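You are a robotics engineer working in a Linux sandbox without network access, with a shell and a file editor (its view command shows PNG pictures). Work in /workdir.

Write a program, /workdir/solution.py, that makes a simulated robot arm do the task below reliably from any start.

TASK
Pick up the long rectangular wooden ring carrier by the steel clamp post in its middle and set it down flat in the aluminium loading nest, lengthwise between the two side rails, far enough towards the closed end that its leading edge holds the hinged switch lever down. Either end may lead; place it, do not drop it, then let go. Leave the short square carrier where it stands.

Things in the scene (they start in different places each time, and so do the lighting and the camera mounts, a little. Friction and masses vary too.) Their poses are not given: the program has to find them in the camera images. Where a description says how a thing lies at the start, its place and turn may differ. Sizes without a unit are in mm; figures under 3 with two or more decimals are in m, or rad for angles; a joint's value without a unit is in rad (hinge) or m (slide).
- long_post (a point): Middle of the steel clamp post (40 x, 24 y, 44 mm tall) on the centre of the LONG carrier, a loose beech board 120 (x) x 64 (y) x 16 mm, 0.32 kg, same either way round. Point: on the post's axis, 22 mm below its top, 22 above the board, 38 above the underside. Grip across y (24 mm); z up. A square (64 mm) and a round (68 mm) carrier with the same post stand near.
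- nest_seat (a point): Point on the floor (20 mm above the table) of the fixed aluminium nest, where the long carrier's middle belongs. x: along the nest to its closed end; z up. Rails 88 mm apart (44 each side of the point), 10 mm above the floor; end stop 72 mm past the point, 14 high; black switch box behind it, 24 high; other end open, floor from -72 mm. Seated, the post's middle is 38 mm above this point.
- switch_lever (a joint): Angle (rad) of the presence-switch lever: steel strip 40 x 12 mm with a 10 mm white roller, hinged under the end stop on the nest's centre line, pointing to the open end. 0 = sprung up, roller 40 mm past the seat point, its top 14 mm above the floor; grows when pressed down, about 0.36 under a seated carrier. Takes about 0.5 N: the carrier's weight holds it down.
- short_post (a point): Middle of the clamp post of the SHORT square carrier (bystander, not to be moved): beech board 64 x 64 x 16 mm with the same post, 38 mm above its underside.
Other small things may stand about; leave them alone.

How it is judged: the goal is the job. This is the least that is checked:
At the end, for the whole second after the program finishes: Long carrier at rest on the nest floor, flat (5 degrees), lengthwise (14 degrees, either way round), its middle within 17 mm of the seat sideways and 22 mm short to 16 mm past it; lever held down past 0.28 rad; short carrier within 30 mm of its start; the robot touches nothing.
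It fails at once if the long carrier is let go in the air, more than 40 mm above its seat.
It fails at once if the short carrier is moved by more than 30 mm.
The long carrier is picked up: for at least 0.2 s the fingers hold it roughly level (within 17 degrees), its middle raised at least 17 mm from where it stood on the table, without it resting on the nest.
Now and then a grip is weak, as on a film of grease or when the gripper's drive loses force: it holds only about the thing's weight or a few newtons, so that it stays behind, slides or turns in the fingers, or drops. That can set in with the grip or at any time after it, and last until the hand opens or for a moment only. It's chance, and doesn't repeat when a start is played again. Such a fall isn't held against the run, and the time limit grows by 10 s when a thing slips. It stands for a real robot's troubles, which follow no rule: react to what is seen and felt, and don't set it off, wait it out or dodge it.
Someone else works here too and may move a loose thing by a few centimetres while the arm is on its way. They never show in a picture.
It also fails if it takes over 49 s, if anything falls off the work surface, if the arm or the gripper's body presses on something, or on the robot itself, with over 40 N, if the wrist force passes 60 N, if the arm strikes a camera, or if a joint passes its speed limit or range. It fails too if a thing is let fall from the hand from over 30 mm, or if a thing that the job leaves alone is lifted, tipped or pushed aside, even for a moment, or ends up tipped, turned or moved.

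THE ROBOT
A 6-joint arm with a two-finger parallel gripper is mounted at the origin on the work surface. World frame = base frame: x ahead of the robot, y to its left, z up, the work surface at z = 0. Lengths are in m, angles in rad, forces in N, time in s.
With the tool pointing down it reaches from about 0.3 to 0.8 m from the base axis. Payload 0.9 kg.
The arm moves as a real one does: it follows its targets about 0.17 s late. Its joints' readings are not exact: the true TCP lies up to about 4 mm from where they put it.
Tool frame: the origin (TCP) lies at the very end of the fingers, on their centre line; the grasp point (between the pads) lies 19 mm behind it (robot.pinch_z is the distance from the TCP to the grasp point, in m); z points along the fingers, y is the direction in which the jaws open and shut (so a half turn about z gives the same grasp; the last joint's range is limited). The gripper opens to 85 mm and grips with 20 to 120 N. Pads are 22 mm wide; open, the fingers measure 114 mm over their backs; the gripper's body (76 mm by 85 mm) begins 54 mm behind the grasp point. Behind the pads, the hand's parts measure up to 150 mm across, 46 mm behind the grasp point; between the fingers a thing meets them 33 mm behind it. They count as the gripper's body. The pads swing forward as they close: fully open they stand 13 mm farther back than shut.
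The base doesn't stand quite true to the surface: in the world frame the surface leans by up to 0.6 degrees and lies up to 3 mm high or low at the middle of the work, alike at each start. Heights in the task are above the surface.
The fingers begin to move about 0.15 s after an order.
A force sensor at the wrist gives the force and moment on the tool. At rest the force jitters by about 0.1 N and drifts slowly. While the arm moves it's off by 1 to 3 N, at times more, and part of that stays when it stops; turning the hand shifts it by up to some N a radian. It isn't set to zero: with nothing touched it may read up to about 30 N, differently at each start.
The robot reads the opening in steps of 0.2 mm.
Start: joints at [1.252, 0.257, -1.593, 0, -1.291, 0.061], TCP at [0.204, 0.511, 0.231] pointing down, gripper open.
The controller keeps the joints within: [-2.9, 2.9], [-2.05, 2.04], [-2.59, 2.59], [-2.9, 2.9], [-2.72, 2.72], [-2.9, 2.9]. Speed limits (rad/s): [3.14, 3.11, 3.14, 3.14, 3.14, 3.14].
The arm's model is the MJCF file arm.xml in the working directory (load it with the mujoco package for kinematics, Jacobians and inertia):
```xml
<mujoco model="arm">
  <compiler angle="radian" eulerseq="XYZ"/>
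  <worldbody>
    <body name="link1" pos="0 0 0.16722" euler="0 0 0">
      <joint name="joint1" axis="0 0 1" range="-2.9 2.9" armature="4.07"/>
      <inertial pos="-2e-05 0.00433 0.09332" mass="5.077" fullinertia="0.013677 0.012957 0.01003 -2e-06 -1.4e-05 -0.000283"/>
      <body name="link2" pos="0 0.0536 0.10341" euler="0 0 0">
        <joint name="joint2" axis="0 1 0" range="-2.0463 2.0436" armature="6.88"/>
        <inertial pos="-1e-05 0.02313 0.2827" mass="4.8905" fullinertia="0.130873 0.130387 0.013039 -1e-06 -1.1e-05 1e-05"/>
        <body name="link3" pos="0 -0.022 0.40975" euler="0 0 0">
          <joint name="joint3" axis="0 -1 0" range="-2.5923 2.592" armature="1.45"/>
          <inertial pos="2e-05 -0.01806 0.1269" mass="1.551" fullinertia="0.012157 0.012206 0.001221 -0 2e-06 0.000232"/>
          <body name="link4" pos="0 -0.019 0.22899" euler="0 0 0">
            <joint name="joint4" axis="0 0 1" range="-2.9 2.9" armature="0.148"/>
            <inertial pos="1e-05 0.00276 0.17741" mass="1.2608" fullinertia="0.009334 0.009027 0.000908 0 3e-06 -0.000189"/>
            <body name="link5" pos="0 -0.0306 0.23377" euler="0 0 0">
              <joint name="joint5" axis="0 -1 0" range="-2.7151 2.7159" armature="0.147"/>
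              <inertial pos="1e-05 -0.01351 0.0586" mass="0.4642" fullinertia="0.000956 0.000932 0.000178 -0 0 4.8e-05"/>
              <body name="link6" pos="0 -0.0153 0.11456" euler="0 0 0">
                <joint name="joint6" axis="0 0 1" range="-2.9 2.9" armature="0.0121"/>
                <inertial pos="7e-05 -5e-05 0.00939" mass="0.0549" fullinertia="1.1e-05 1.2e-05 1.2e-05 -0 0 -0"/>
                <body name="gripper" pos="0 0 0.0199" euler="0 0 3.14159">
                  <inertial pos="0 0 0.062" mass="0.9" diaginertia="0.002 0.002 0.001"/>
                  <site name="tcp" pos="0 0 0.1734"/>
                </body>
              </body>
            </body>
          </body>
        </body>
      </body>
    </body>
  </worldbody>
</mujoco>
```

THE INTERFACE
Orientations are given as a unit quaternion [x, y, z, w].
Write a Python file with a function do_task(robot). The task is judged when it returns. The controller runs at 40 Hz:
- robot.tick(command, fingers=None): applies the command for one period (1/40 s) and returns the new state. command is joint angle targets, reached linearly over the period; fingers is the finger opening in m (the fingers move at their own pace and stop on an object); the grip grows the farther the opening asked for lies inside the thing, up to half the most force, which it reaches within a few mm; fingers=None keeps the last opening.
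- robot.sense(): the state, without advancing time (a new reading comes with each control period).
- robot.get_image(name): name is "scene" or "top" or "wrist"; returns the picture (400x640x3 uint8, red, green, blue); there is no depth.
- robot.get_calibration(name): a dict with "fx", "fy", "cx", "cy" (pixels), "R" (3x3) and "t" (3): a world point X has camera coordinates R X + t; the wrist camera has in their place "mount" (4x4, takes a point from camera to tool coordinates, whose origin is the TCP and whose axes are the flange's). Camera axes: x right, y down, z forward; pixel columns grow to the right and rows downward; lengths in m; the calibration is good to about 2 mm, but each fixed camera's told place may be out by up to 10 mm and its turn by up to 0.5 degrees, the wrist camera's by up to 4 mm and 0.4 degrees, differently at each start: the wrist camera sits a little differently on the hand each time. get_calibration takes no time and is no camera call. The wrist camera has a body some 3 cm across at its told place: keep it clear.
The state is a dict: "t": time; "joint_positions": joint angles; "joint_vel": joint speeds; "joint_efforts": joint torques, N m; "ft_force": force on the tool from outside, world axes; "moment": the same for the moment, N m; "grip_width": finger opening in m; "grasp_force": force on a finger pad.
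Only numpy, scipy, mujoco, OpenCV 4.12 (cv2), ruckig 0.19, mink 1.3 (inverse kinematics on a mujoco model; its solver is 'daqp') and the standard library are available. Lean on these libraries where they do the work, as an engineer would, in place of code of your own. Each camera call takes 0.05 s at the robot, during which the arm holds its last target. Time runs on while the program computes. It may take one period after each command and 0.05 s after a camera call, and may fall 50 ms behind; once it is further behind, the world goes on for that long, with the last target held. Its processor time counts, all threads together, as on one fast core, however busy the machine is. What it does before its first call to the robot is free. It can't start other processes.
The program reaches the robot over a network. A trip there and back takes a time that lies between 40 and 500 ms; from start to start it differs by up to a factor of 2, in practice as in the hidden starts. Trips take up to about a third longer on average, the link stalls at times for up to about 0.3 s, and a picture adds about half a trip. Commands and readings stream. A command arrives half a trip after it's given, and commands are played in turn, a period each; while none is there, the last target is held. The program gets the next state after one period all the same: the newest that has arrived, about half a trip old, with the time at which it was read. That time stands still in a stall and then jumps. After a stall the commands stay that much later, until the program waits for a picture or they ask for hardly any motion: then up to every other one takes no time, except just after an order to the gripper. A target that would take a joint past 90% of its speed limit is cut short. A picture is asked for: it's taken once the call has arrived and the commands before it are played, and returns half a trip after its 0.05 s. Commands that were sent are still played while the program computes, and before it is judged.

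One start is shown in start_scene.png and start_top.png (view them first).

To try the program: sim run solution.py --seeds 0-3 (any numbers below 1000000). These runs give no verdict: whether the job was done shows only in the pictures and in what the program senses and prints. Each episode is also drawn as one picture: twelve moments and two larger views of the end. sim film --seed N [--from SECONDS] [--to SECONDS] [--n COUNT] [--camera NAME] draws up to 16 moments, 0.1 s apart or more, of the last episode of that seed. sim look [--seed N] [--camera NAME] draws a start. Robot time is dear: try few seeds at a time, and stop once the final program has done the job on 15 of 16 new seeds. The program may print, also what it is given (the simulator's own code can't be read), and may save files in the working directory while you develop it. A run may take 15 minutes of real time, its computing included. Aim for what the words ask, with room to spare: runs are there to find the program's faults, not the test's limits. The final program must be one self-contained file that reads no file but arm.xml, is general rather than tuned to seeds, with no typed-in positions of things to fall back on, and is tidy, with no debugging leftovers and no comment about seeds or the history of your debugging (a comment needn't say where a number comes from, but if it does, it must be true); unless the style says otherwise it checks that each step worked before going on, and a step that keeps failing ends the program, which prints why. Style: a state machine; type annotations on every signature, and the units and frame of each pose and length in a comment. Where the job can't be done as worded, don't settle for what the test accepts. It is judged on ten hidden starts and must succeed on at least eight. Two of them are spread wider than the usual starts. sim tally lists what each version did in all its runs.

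View /workdir/start_scene.png

View /workdir/start_top.png

```bash
cd /workdir; ls -la; sim --help; sim run --help; sim look --help; sim film --help; nproc; python -V
```

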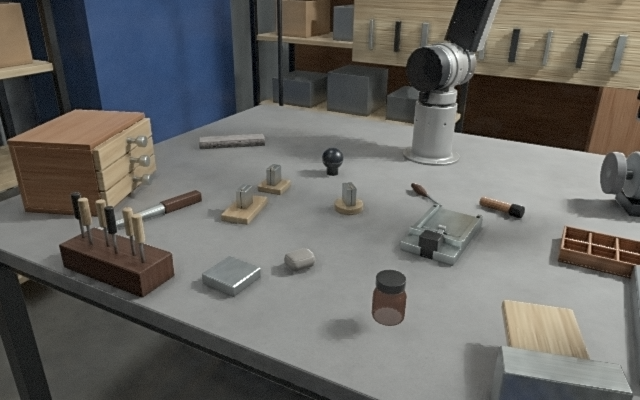

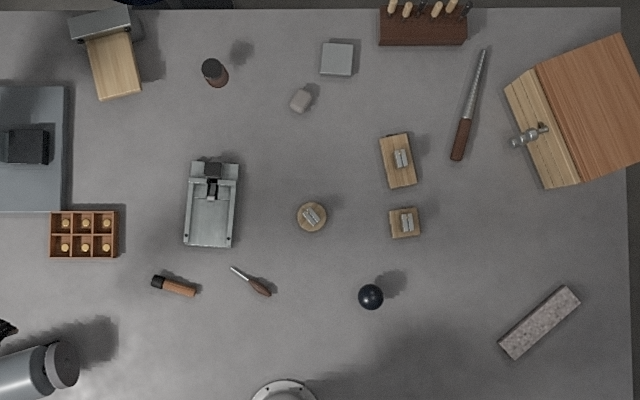

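```text
total 688
drwxr-xr-x  3 agent agent   4096 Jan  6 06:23 .
drwxr-xr-x 23 root  root    4096 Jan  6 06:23 ..
-rw-r--r--  1 agent agent   2078 Jan  1  1970 arm.xml
drwxr-xr-x  2 agent agent   4096 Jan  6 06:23 pics
-rw-r--r--  1 agent agent 350195 Jan  1  1970 start_scene.png
-rw-r--r--  1 agent agent 333175 Jan  1  1970 start_top.png
usage: sim [-h] {run,look,film,tally} ...

positional arguments:
  {run,look,film,tally}

options:
  -h, --help            show this help message and exit
usage: sim run [-h] [--seeds SEEDS] [--film] program

positional arguments:
  program

options:
  -h, --help     show this help message and exit
  --seeds SEEDS
  --film
usage: sim look [-h] [--seed SEED] [--camera CAMERA]

options:
  -h, --help       show this help message and exit
  --seed SEED
  --camera CAMERA
usage: sim film [-h] [--seed SEED] [--from START] [--to STOP] [--n N]
                [--camera CAMERA]

options:
  -h, --help       show this help message and exit
  --seed SEED
  --from START
  --to STOP
  --n N
  --camera CAMERA
4
Python 3.13.15
```

```bash
cd /workdir; for s in 1 2 3 4 5 6; do sim look --seed $s --camera top; done; sim look --seed 1 --camera wrist; sim look --seed 1; ls -la pics; sim tally
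```

```text
picture: /workdir/pics/look_1.png
picture: /workdir/pics/look_2.png
picture: /workdir/pics/look_3.png
picture: /workdir/pics/look_4.png
picture: /workdir/pics/look_5.png
picture: /workdir/pics/look_6.png
picture: /workdir/pics/look_7.png
picture: /workdir/pics/look_8.png
total 2652
drwxr-xr-x 2 agent agent   4096 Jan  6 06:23 .
drwxr-xr-x 3 agent agent   4096 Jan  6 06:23 ..
-rw-r--r-- 1 agent agent 330852 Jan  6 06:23 look_1.png
-rw-r--r-- 1 agent agent 334050 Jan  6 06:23 look_2.png
-rw-r--r-- 1 agent agent 330896 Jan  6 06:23 look_3.png
-rw-r--r-- 1 agent agent 335293 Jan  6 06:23 look_4.png
-rw-r--r-- 1 agent agent 334415 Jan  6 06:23 look_5.png
-rw-r--r-- 1 agent agent 330613 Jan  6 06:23 look_6.png
-rw-r--r-- 1 agent agent 367914 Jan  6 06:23 look_7.png
-rw-r--r-- 1 agent agent 332315 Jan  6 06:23 look_8.png
no runs yet
```

```bash
cd /workdir; python -c "
import cv2,numpy as np
I=[cv2.imread(f'pics/look_{i}.png') for i in range(1,9)]
print([i.shape for i in I])
cv2.imwrite('m.png',np.vstack([np.hstack(I[k:k+2]) for k in (0,2,4,6)]))"
```

View /workdir/m.png

```text
[(400, 640, 3), (400, 640, 3), (400, 640, 3), (400, 640, 3), (400, 640, 3), (400, 640, 3), (400, 640, 3), (400, 640, 3)]
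```

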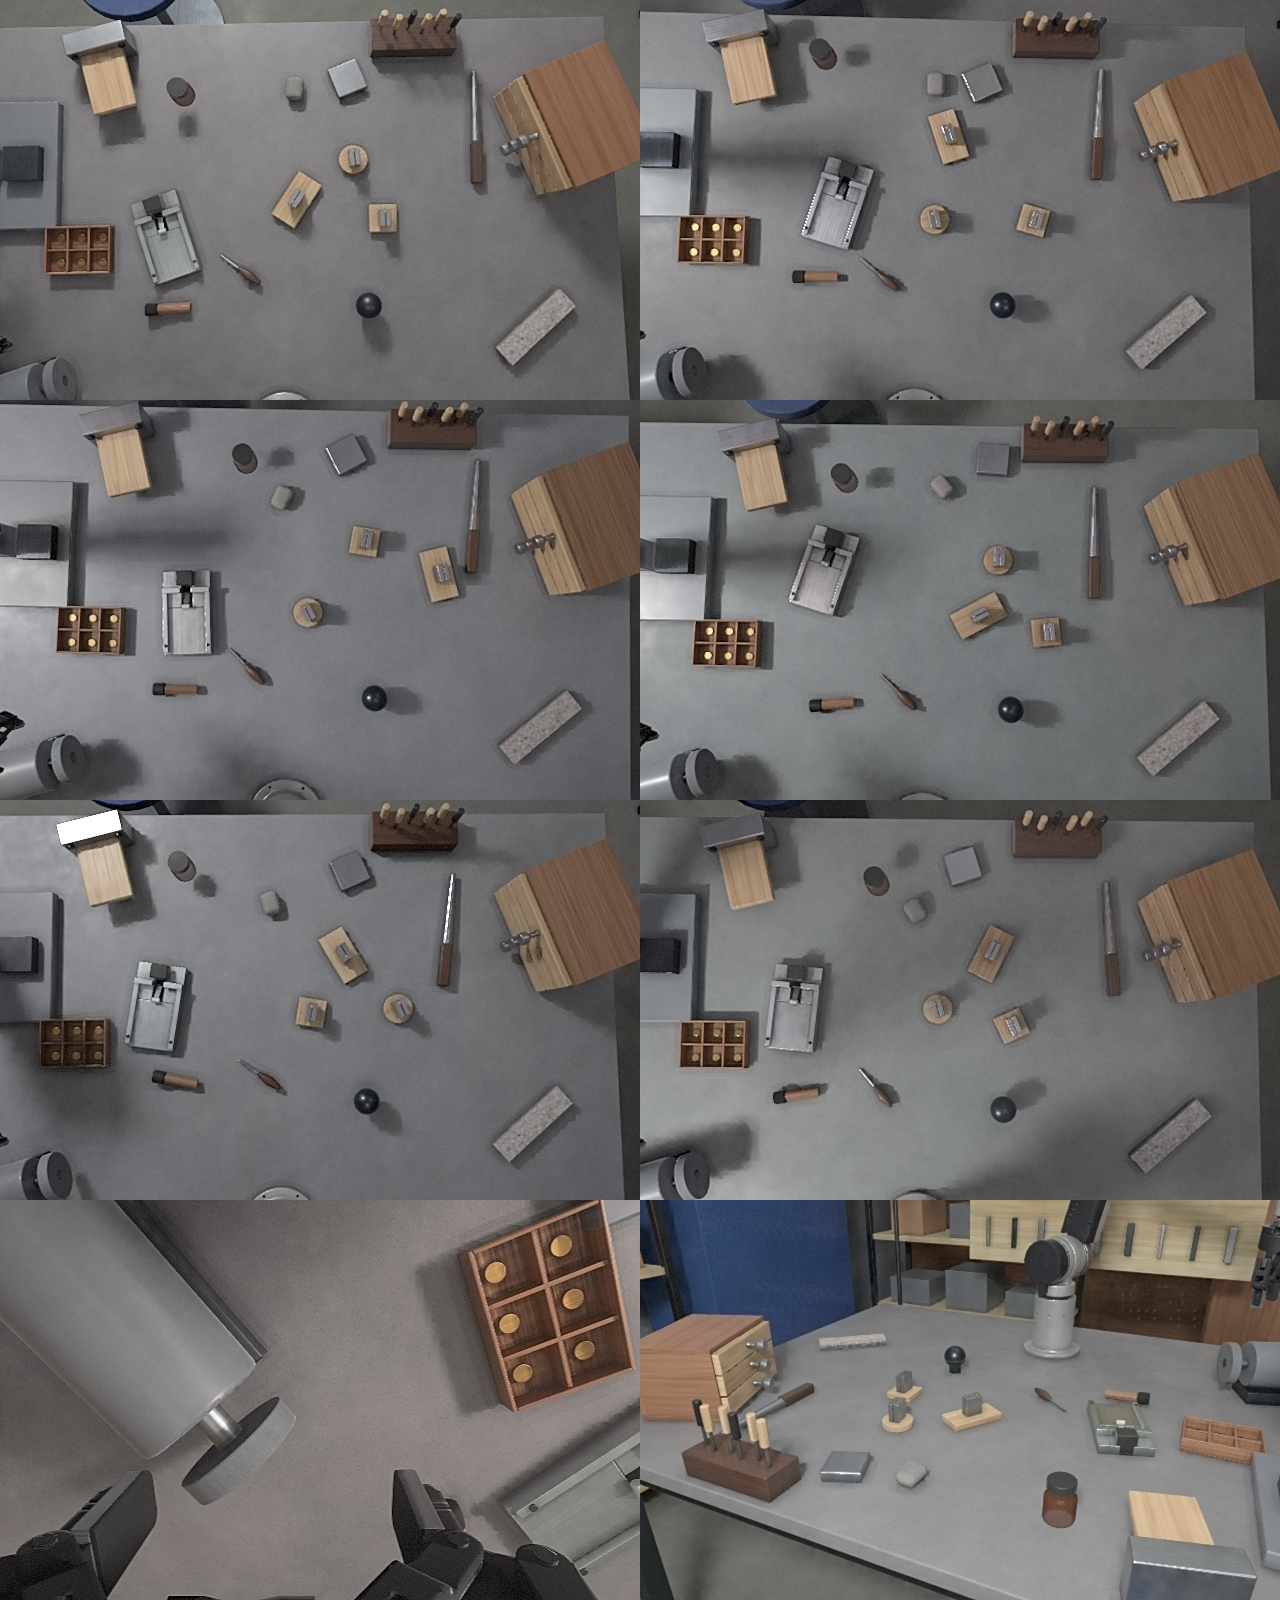

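```bash
cd /workdir; mkdir -p d; cat > probe0.py <<'E'
import numpy as np, pickle
def do_task(robot):
    np.set_printoptions(precision=4,suppress=True)
    print([a for a in dir(robot) if not a.startswith('_')], robot.pinch_z)
    print(robot.sense())
    D={}
    for n in ('top','scene','wrist'):
        c=robot.get_calibration(n); print(n,c); D[n]=(c,robot.get_image(n)); print(robot.sense()['t'])
        if 'R' in c: print('pos',-np.array(c['R']).T@np.array(c['t']))
    pickle.dump(D,open('d/p0.pkl','wb'))
E
sim run probe0.py --seeds 1; ls d pics
```

```text
seed 1: ran (1.66 s)
  peaks (forces smoothed over 0.04 s; joint_speed as a share of its limit): {'wrist_N': 0.06, 'joint_speed': 0.0}
  printed:
    ['MotionError', 'get_calibration', 'get_image', 'pinch_z', 'sense', 'tick'] 0.0187
    {'t': 0.0, 'joint_positions': array([ 1.2516,  0.2577, -1.5939,  0.    , -1.2911,  0.0606]), 'joint_vel': array([-0.0003,  0.0006, -0.003 ,  0.    ,  0.0052,  0.0025]), 'joint_efforts': array([  0.1707, -26.3021,  16.7336,  -0.5548,   0.0032,   0.0069]), 'ft_force': array([  1.659 , -10.8159,  -4.8751]), 'moment': array([-0.1126,  0.0469, -0.1314]), 'grasp_force': 0.0, 'grip_width': 0.085455}
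    top {'fx': 515.1020088877123, 'fy': 515.1020088877123, 'cx': 313.18815982887054, 'cy': 199.77744789933814, 'R': array([[-0.02  , -0.9998,  0.0009],
           [-0.9961,  0.0198, -0.0859],
           [ 0.0859, -0.0026, -0.9963]]), 't': array([-0.0524,  0.5179,  1.1743])}
    0.1
    pos [ 0.414  -0.0595  1.2145]
    scene {'fx': 498.08527945360316, 'fy': 498.08527945360316, 'cx': 326.55226242010406, 'cy': 193.49891567973398, 'R': array([[-0.4128,  0.9108,  0.001 ],
           [ 0.3832,  0.1747, -0.907 ],
           [-0.8263, -0.374 , -0.4212]]), 't': array([ 0.2645, -0.149 ,  1.5369])}
    0.2167
    pos [1.4362 0.3599 0.5119]
    wrist {'fx': 400.9766032517221, 'fy': 400.9766032517221, 'cx': 320.035121294241, 'cy': 196.49977326725553, 'mount': array([[-0.0006, -0.9581, -0.2865,  0.0729],
           [ 1.    , -0.0008,  0.0007,  0.0141],
           [-0.0009, -0.2865,  0.9581, -0.1429],
           [ 0.    ,  0.    ,  0.    ,  1.    ]])}
    0.3333
1 run
d:
p0.pkl

pics:
look_1.png
look_2.png
look_3.png
look_4.png
look_5.png
look_6.png
look_7.png
look_8.png
```

```bash
cd /workdir; cat > probe1.py <<'E'
import numpy as np, pickle, mujoco, mink
from scipy.spatial.transform import Rotation as Ro
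m=mujoco.MjModel.from_xml_path('arm.xml'); cfg=mink.Configuration(m)
task=mink.FrameTask('tcp','site',1.,1.)
def fk(q):
    cfg.update(q); return cfg.get_transform_frame_to_world('tcp','site').as_matrix()
def ik(T,q):
    cfg.update(q); task.set_target(mink.SE3.from_matrix(T))
    for i in range(8):
        cfg.integrate_inplace(mink.solve_ik(cfg,[task],1.,'daqp',damping=1e-8),1.)
    return cfg.q.copy()
def pose(x,y,z,yaw):
    T=np.eye(4); T[:3,:3]=Ro.from_euler('xz',[np.pi,yaw]).as_matrix(); T[:3,3]=x,y,z; return T
def back(c,u,v,z):
    R,t=c['R'],c['t']; o=-R.T@t; d=R.T@[(u-c['cx'])/c['fx'],(v-c['cy'])/c['fy'],1]; return o+d*(z-o[2])/d[2]
def do_task(robot):
    np.set_printoptions(precision=4,suppress=True)
    q=robot.sense()['joint_positions']; print(fk(q)); L=[]; S=[]
    C={n:robot.get_calibration(n) for n in('top','scene','wrist')}
    def go(T,dur,f=None):
        nonlocal q
        A=fk(q); rv=Ro.from_matrix(T[:3,:3]@A[:3,:3].T).as_rotvec(); n=int(dur*40)
        for i in range(1,n+1):
            s=i/n; s=s**3*(10-15*s+6*s*s); P=np.eye(4); P[:3,3]=A[:3,3]+s*(T[:3,3]-A[:3,3]); P[:3,:3]=Ro.from_rotvec(s*rv).as_matrix()@A[:3,:3]
            q=ik(P,q); L.append((q,robot.tick(q,f)))
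        for i in range(20): L.append((q,robot.tick(q,f)))
    def snap(n):
        im=robot.get_image(n); S.append((n,im,robot.sense())); print(n,robot.sense()['t'],q,robot.sense()['joint_positions']-q)
    snap('top');snap('scene')
    N=back(C['top'],168,245,.02); K=back(C['top'],297,199,.016); print(N,K)
    y0=np.arctan2(fk(q)[1,0],fk(q)[0,0]); print(y0)
    base=0 if abs((y0-0.6+np.pi)%(2*np.pi)-np.pi)<np.pi/2 else np.pi
    go(pose(N[0],N[1],.2,base+.28),2); snap('wrist')
    go(pose(N[0],N[1],.12,base+.28),1); snap('wrist')
    go(pose(N[0]+.04,N[1],.08,base+.28),1); snap('wrist')
    go(pose(N[0],N[1],.10,base+.28+1.4),1.5); snap('wrist')
    go(pose(N[0],N[1],.10,base+.28-1.4),2.5); snap('wrist')
    go(pose(K[0],K[1],.15,base-.6),2); snap('wrist')
    go(pose(K[0],K[1],.085,base-.6),1); snap('wrist'); snap('top'); snap('scene')
    pickle.dump((C,L,S),open('d/p1.pkl','wb'))
E
sim run probe1.py --seeds 1; python -c "
import pickle,cv2,numpy as np
C,L,S=pickle.load(open('d/p1.pkl','rb'))
I=[s[1][...,::-1] for s in S[2:10]]
cv2.imwrite('m.png',np.vstack([np.hstack(I[k:k+2]) for k in (0,2,4,6)]))"
```

View /workdir/m.png

```text
seed 1: ran (17.2 s)
  peaks (forces smoothed over 0.04 s; joint_speed as a share of its limit): {'wrist_N': 0.64, 'joint_speed': 0.64}
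  printed:
    [[ 0.3708  0.9287 -0.0004  0.2038]
     [ 0.9287 -0.3708 -0.001   0.5105]
     [-0.0011  0.     -1.      0.2307]
     [ 0.      0.      0.      1.    ]]
    top 0.1 [ 1.2516  0.2577 -1.5939  0.     -1.2911  0.0606] [ 0.  0.  0.  0. -0. -0.]
    scene 0.2167 [ 1.2516  0.2577 -1.5939  0.     -1.2911  0.0606] [-0.     -0.      0.0001  0.     -0.      0.    ]
    [0.4188 0.2747 0.02  ] [ 0.5199 -0.0249  0.016 ]
    1.190975033063173
    wrist 2.8417 [ 0.6469  0.167  -1.7726 -0.     -1.202   0.3669] [ 0.0003 -0.0001 -0.0002  0.0001 -0.     -0.    ]
    wrist 4.4667 [ 0.6469  0.2556 -1.8584  0.     -1.0276  0.3669] [-0.     -0.0002  0.0001  0.     -0.      0.    ]
    wrist 6.1 [ 0.6017  0.3824 -1.7926 -0.     -0.9665  0.3217] [ 0.0001 -0.0002 -0.0001  0.0001  0.      0.    ]
    wrist 8.225 [ 0.6469  0.283  -1.8746 -0.     -0.984  -1.0331] [-0.0002  0.0004  0.0004  0.      0.0004  0.    ]
    wrist 11.3417 [ 0.6469  0.283  -1.8746  0.     -0.984   1.7669] [ 0.      0.      0.      0.      0.0001 -0.0001]
    wrist 13.9833 [ 0.0161  0.2624 -1.7757 -0.     -1.1034  0.6161] [ 0.0003 -0.0002 -0.0002  0.      0.      0.    ]
    wrist 15.6417 [ 0.0161  0.3457 -1.8303  0.     -0.9656  0.6161] [ 0.     -0.0002  0.0001  0.0001 -0.      0.    ]
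    top 15.7583 [ 0.0161  0.3457 -1.8303  0.     -0.9656  0.6161] [ 0.0001 -0.      0.      0.      0.      0.    ]
    scene 15.8833 [ 0.0161  0.3457 -1.8303  0.     -0.9656  0.6161] [ 0.     -0.      0.      0.0001 -0.     -0.    ]
seed 1 drawn, picture: /workdir/pics/film_2_1.png
1 run
```

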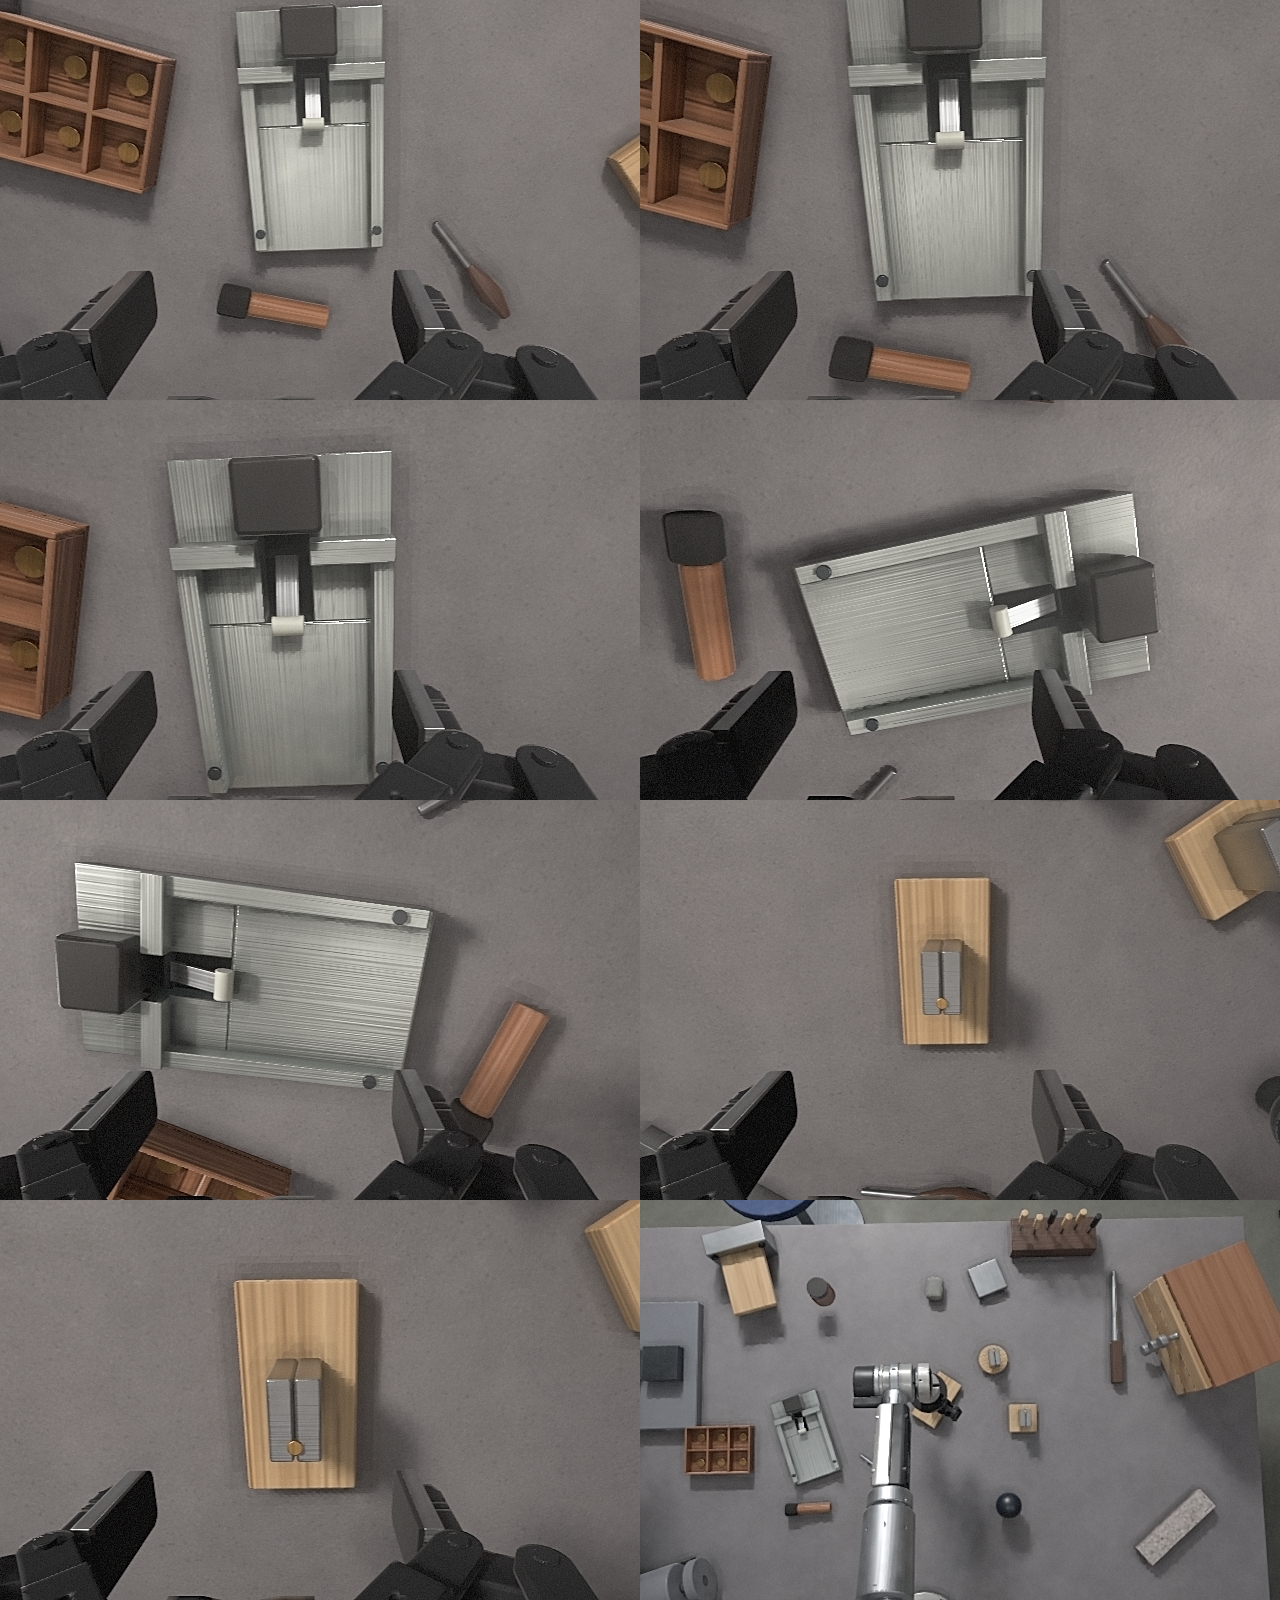

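```bash
cd /workdir; cat > rect.py <<'E'
import pickle,cv2,numpy as np
from probe1 import *
C,L,S=pickle.load(open('d/p1.pkl','rb'))
c=C['wrist'];K=np.array([[c['fx'],0,c['cx']],[0,c['fy'],c['cy']],[0,0,1]])
def cam(i): return np.linalg.inv(fk(S[i][2]['joint_positions'])@c['mount'])
def tri(obs):
    A=[]
    for i,u,v in obs:
        P=K@cam(i)[:3]; A+= [u*P[2]-P[0],v*P[2]-P[1]]
    X=np.linalg.svd(np.array(A))[2][-1]; X=X/X[3]
    e=[np.linalg.norm((lambda p:p[:2]/p[2])(K@cam(i)[:3]@X)-[u,v]) for i,u,v in obs]
    return X[:3],np.round(e,1)
a=tri([(2,260,234),(3,242,281),(4,215,373),(5,184,172),(6,400,117)]);b=tri([(2,377,230),(3,393,276),(5,232,324),(6,370,282)]);r=tri([(2,313,124),(3,310,140),(4,288,226),(5,362,221),(6,224,185)])
print(a,b,r)
d=r[0]-(a[0]+b[0])/2; yaw=np.arctan2(d[1],d[0]); print(yaw)
R=Ro.from_euler('z',yaw).as_matrix(); o=r[0]-R@[.04,0,0]; print(o)
out=[]
for i,z in((4,.02),(4,.03),(6,.02),(6,.03),(4,.044),(6,.044)):
    z+=0.0
    xs=(140-np.arange(690)/3)/1e3; ys=(70-np.arange(420)/3)/1e3
    X,Y=np.meshgrid(xs,ys,indexing='ij'); P=np.stack([X,Y,0*X],-1)@R.T+[o[0],o[1],z]
    T=cam(i); p=(P@T[:3,:3].T+T[:3,3])@K.T; p=(p[...,:2]/p[...,2:]).astype('f4')
    im=cv2.remap(S[i][1][...,::-1].copy(),p[...,0],p[...,1],cv2.INTER_CUBIC)
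    for x in range(-80,140,20): cv2.putText(im,str(x),(0,(140-x)*3),0,.4,(0,255,255)); cv2.line(im,(25,(140-x)*3),(45,(140-x)*3),(0,255,255))
    for y in range(-60,61,20): cv2.line(im,((70-y)*3,0),((70-y)*3,20),(0,255,255))
    out.append(im)
cv2.imwrite('m.png',np.vstack([np.hstack(out[:3]),np.hstack(out[3:])]))
E
python rect.py
```

View /workdir/m.png

```text
(array([0.37596486, 0.27554209, 0.05463511]), array([ 25.4,  31.7,  34.3,  50.9, 150.3])) (array([0.4104733 , 0.24105703, 0.118252  ]), array([30.7, 45.8, 50.9, 64.6])) (array([0.4583692 , 0.27631636, 0.03380153]), array([0.8, 1.5, 1.7, 3.5, 3.3]))
0.26980006132661477
[0.41981623 0.26565481 0.03380153]
```

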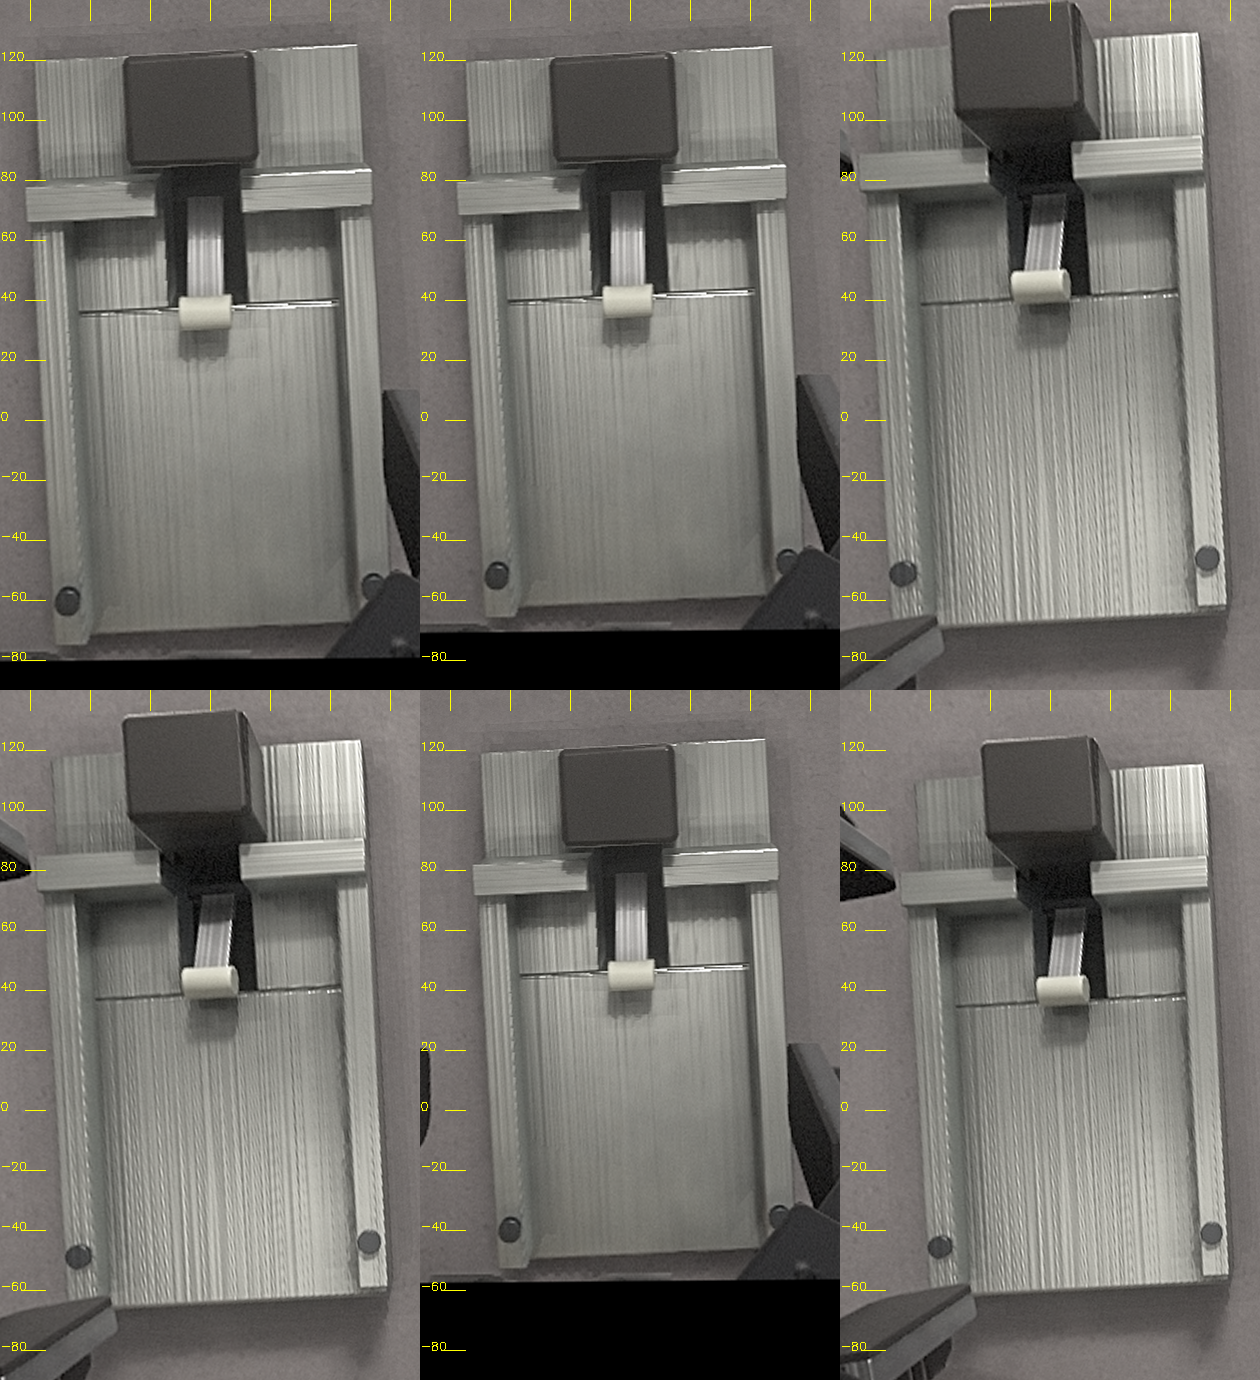

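```bash
cd /workdir; cat > ba.py <<'E'
import pickle,cv2,numpy as np
from probe1 import *
from scipy.optimize import least_squares
C,L,S=pickle.load(open('d/p1.pkl','rb'))
c=C['wrist'];K=np.array([[c['fx'],0,c['cx']],[0,c['fy'],c['cy']],[0,0,1]])
obs={ # name:(init xyz),[(view,u,v,side)]
'screw':((-55,50,11),[(2,260,234,1),(2,377,230,-1),(3,242,281,1),(3,393,276,-1),(4,215,373,1),(5,184,172,-1),(5,232,324,1),(6,400,117,-1),(6,370,282,1)]),
'roller':((40,0,12),[(2,313,124,0),(3,310,140,0),(4,288,226,0),(5,362,221,0),(6,224,185,0)]),
'plate_far':((121,54,0),[(2,237,12,1),(2,381,6,-1),(4,167,61,1),(4,391,51,-1),(5,493,93,-1),(5,510,269,1),(6,75,63,-1)]),
'stop_far':((84,56,14),[(2,237,68,1),(2,385,61,-1),(3,208,66,1),(3,406,57,-1),(4,169,148,1),(4,396,138,-1),(5,425,110,-1),(6,141,73,-1),(6,141,267,1)]),
'stop_near':((72,56,14),[(2,238,83,1),(2,385,77,-1),(3,209,86,1),(3,406,78,-1),(4,171,171,1),(4,396,161,-1),(5,404,115,-1),(6,163,75,-1),(6,162,269,1)]),
'boxfar':((120,20,24),[(2,281,7,1),(2,335,5,-1),(4,229,59,1),(4,319,55,-1),(5,513,161,-1),(5,518,231,1),(6,55,134,-1),(6,59,208,1)]),
'boxnear':((84,20,24),[(2,281,59,1),(2,337,56,-1),(3,267,54,1),(3,342,51,-1),(4,233,137,1),(4,322,133,-1),(5,450,171,-1),(5,460,241,1),(6,121,139,-1),(6,121,213,1)]),
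'railend':((-72,54,10),[(2,255,251,1),(2,383,246,-1),(3,236,301,1),(4,208,394,1),(5,155,167,-1),(5,210,335,1),(6,433,111,-1)]),
}
names=list(obs)
def res(x,flip):
    R=Ro.from_euler('z',x[3]).as_matrix(); M=c['mount'].copy(); M[:3,3]+=x[4:7]; M[:3,:3]=M[:3,:3]@Ro.from_rotvec(x[7:10]).as_matrix(); r=[]
    for k,n in enumerate(names):
        for v,u,w,s in obs[n][1]:
            if v==5: s=-s
            P=x[10+3*k:13+3*k]*[1,s,1]/1e3; T=np.linalg.inv(fk(S[v][2]['joint_positions'])@M)
            p=K@(T[:3,:3]@(R@P+x[:3])+T[:3,3]); r+=list(p[:2]/p[2]-[u,w])
    g=x[10:].reshape(-1,3)
    return np.r_[r,x[4:7]/.003,x[7:10]/.005,g[1,1],(g[4,0]-72)*10,(g[4,2]-14)*10]
x0=np.r_[.42,.265,.02,.3,np.zeros(6),np.ravel([obs[n][0] for n in names])]
s=least_squares(res,x0,args=(0,),loss='soft_l1',x_scale='jac'); np.set_printoptions(precision=4,suppress=True)
print(s.x[:10],np.abs(s.fun).max(),s.fun.std())
for n,g in zip(names,s.x[10:].reshape(-1,3)): print(n,g.round(1))
E
python ba.py
```

```text
[ 0.4219  0.2624  0.0186  0.3186  0.0013  0.0027  0.      0.0007 -0.0016
  0.0031] 4.952469691645291 1.0357126424795895
screw [-50.3  48.8  10.2]
roller [39.5  0.  10.3]
plate_far [122.9  53.7   1. ]
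stop_far [83.  54.2 13.9]
stop_near [72.  54.4 14. ]
boxfar [121.5  19.4  22.5]
boxnear [88.3 19.8 23.5]
railend [-66.2  54.7   8.6]
```

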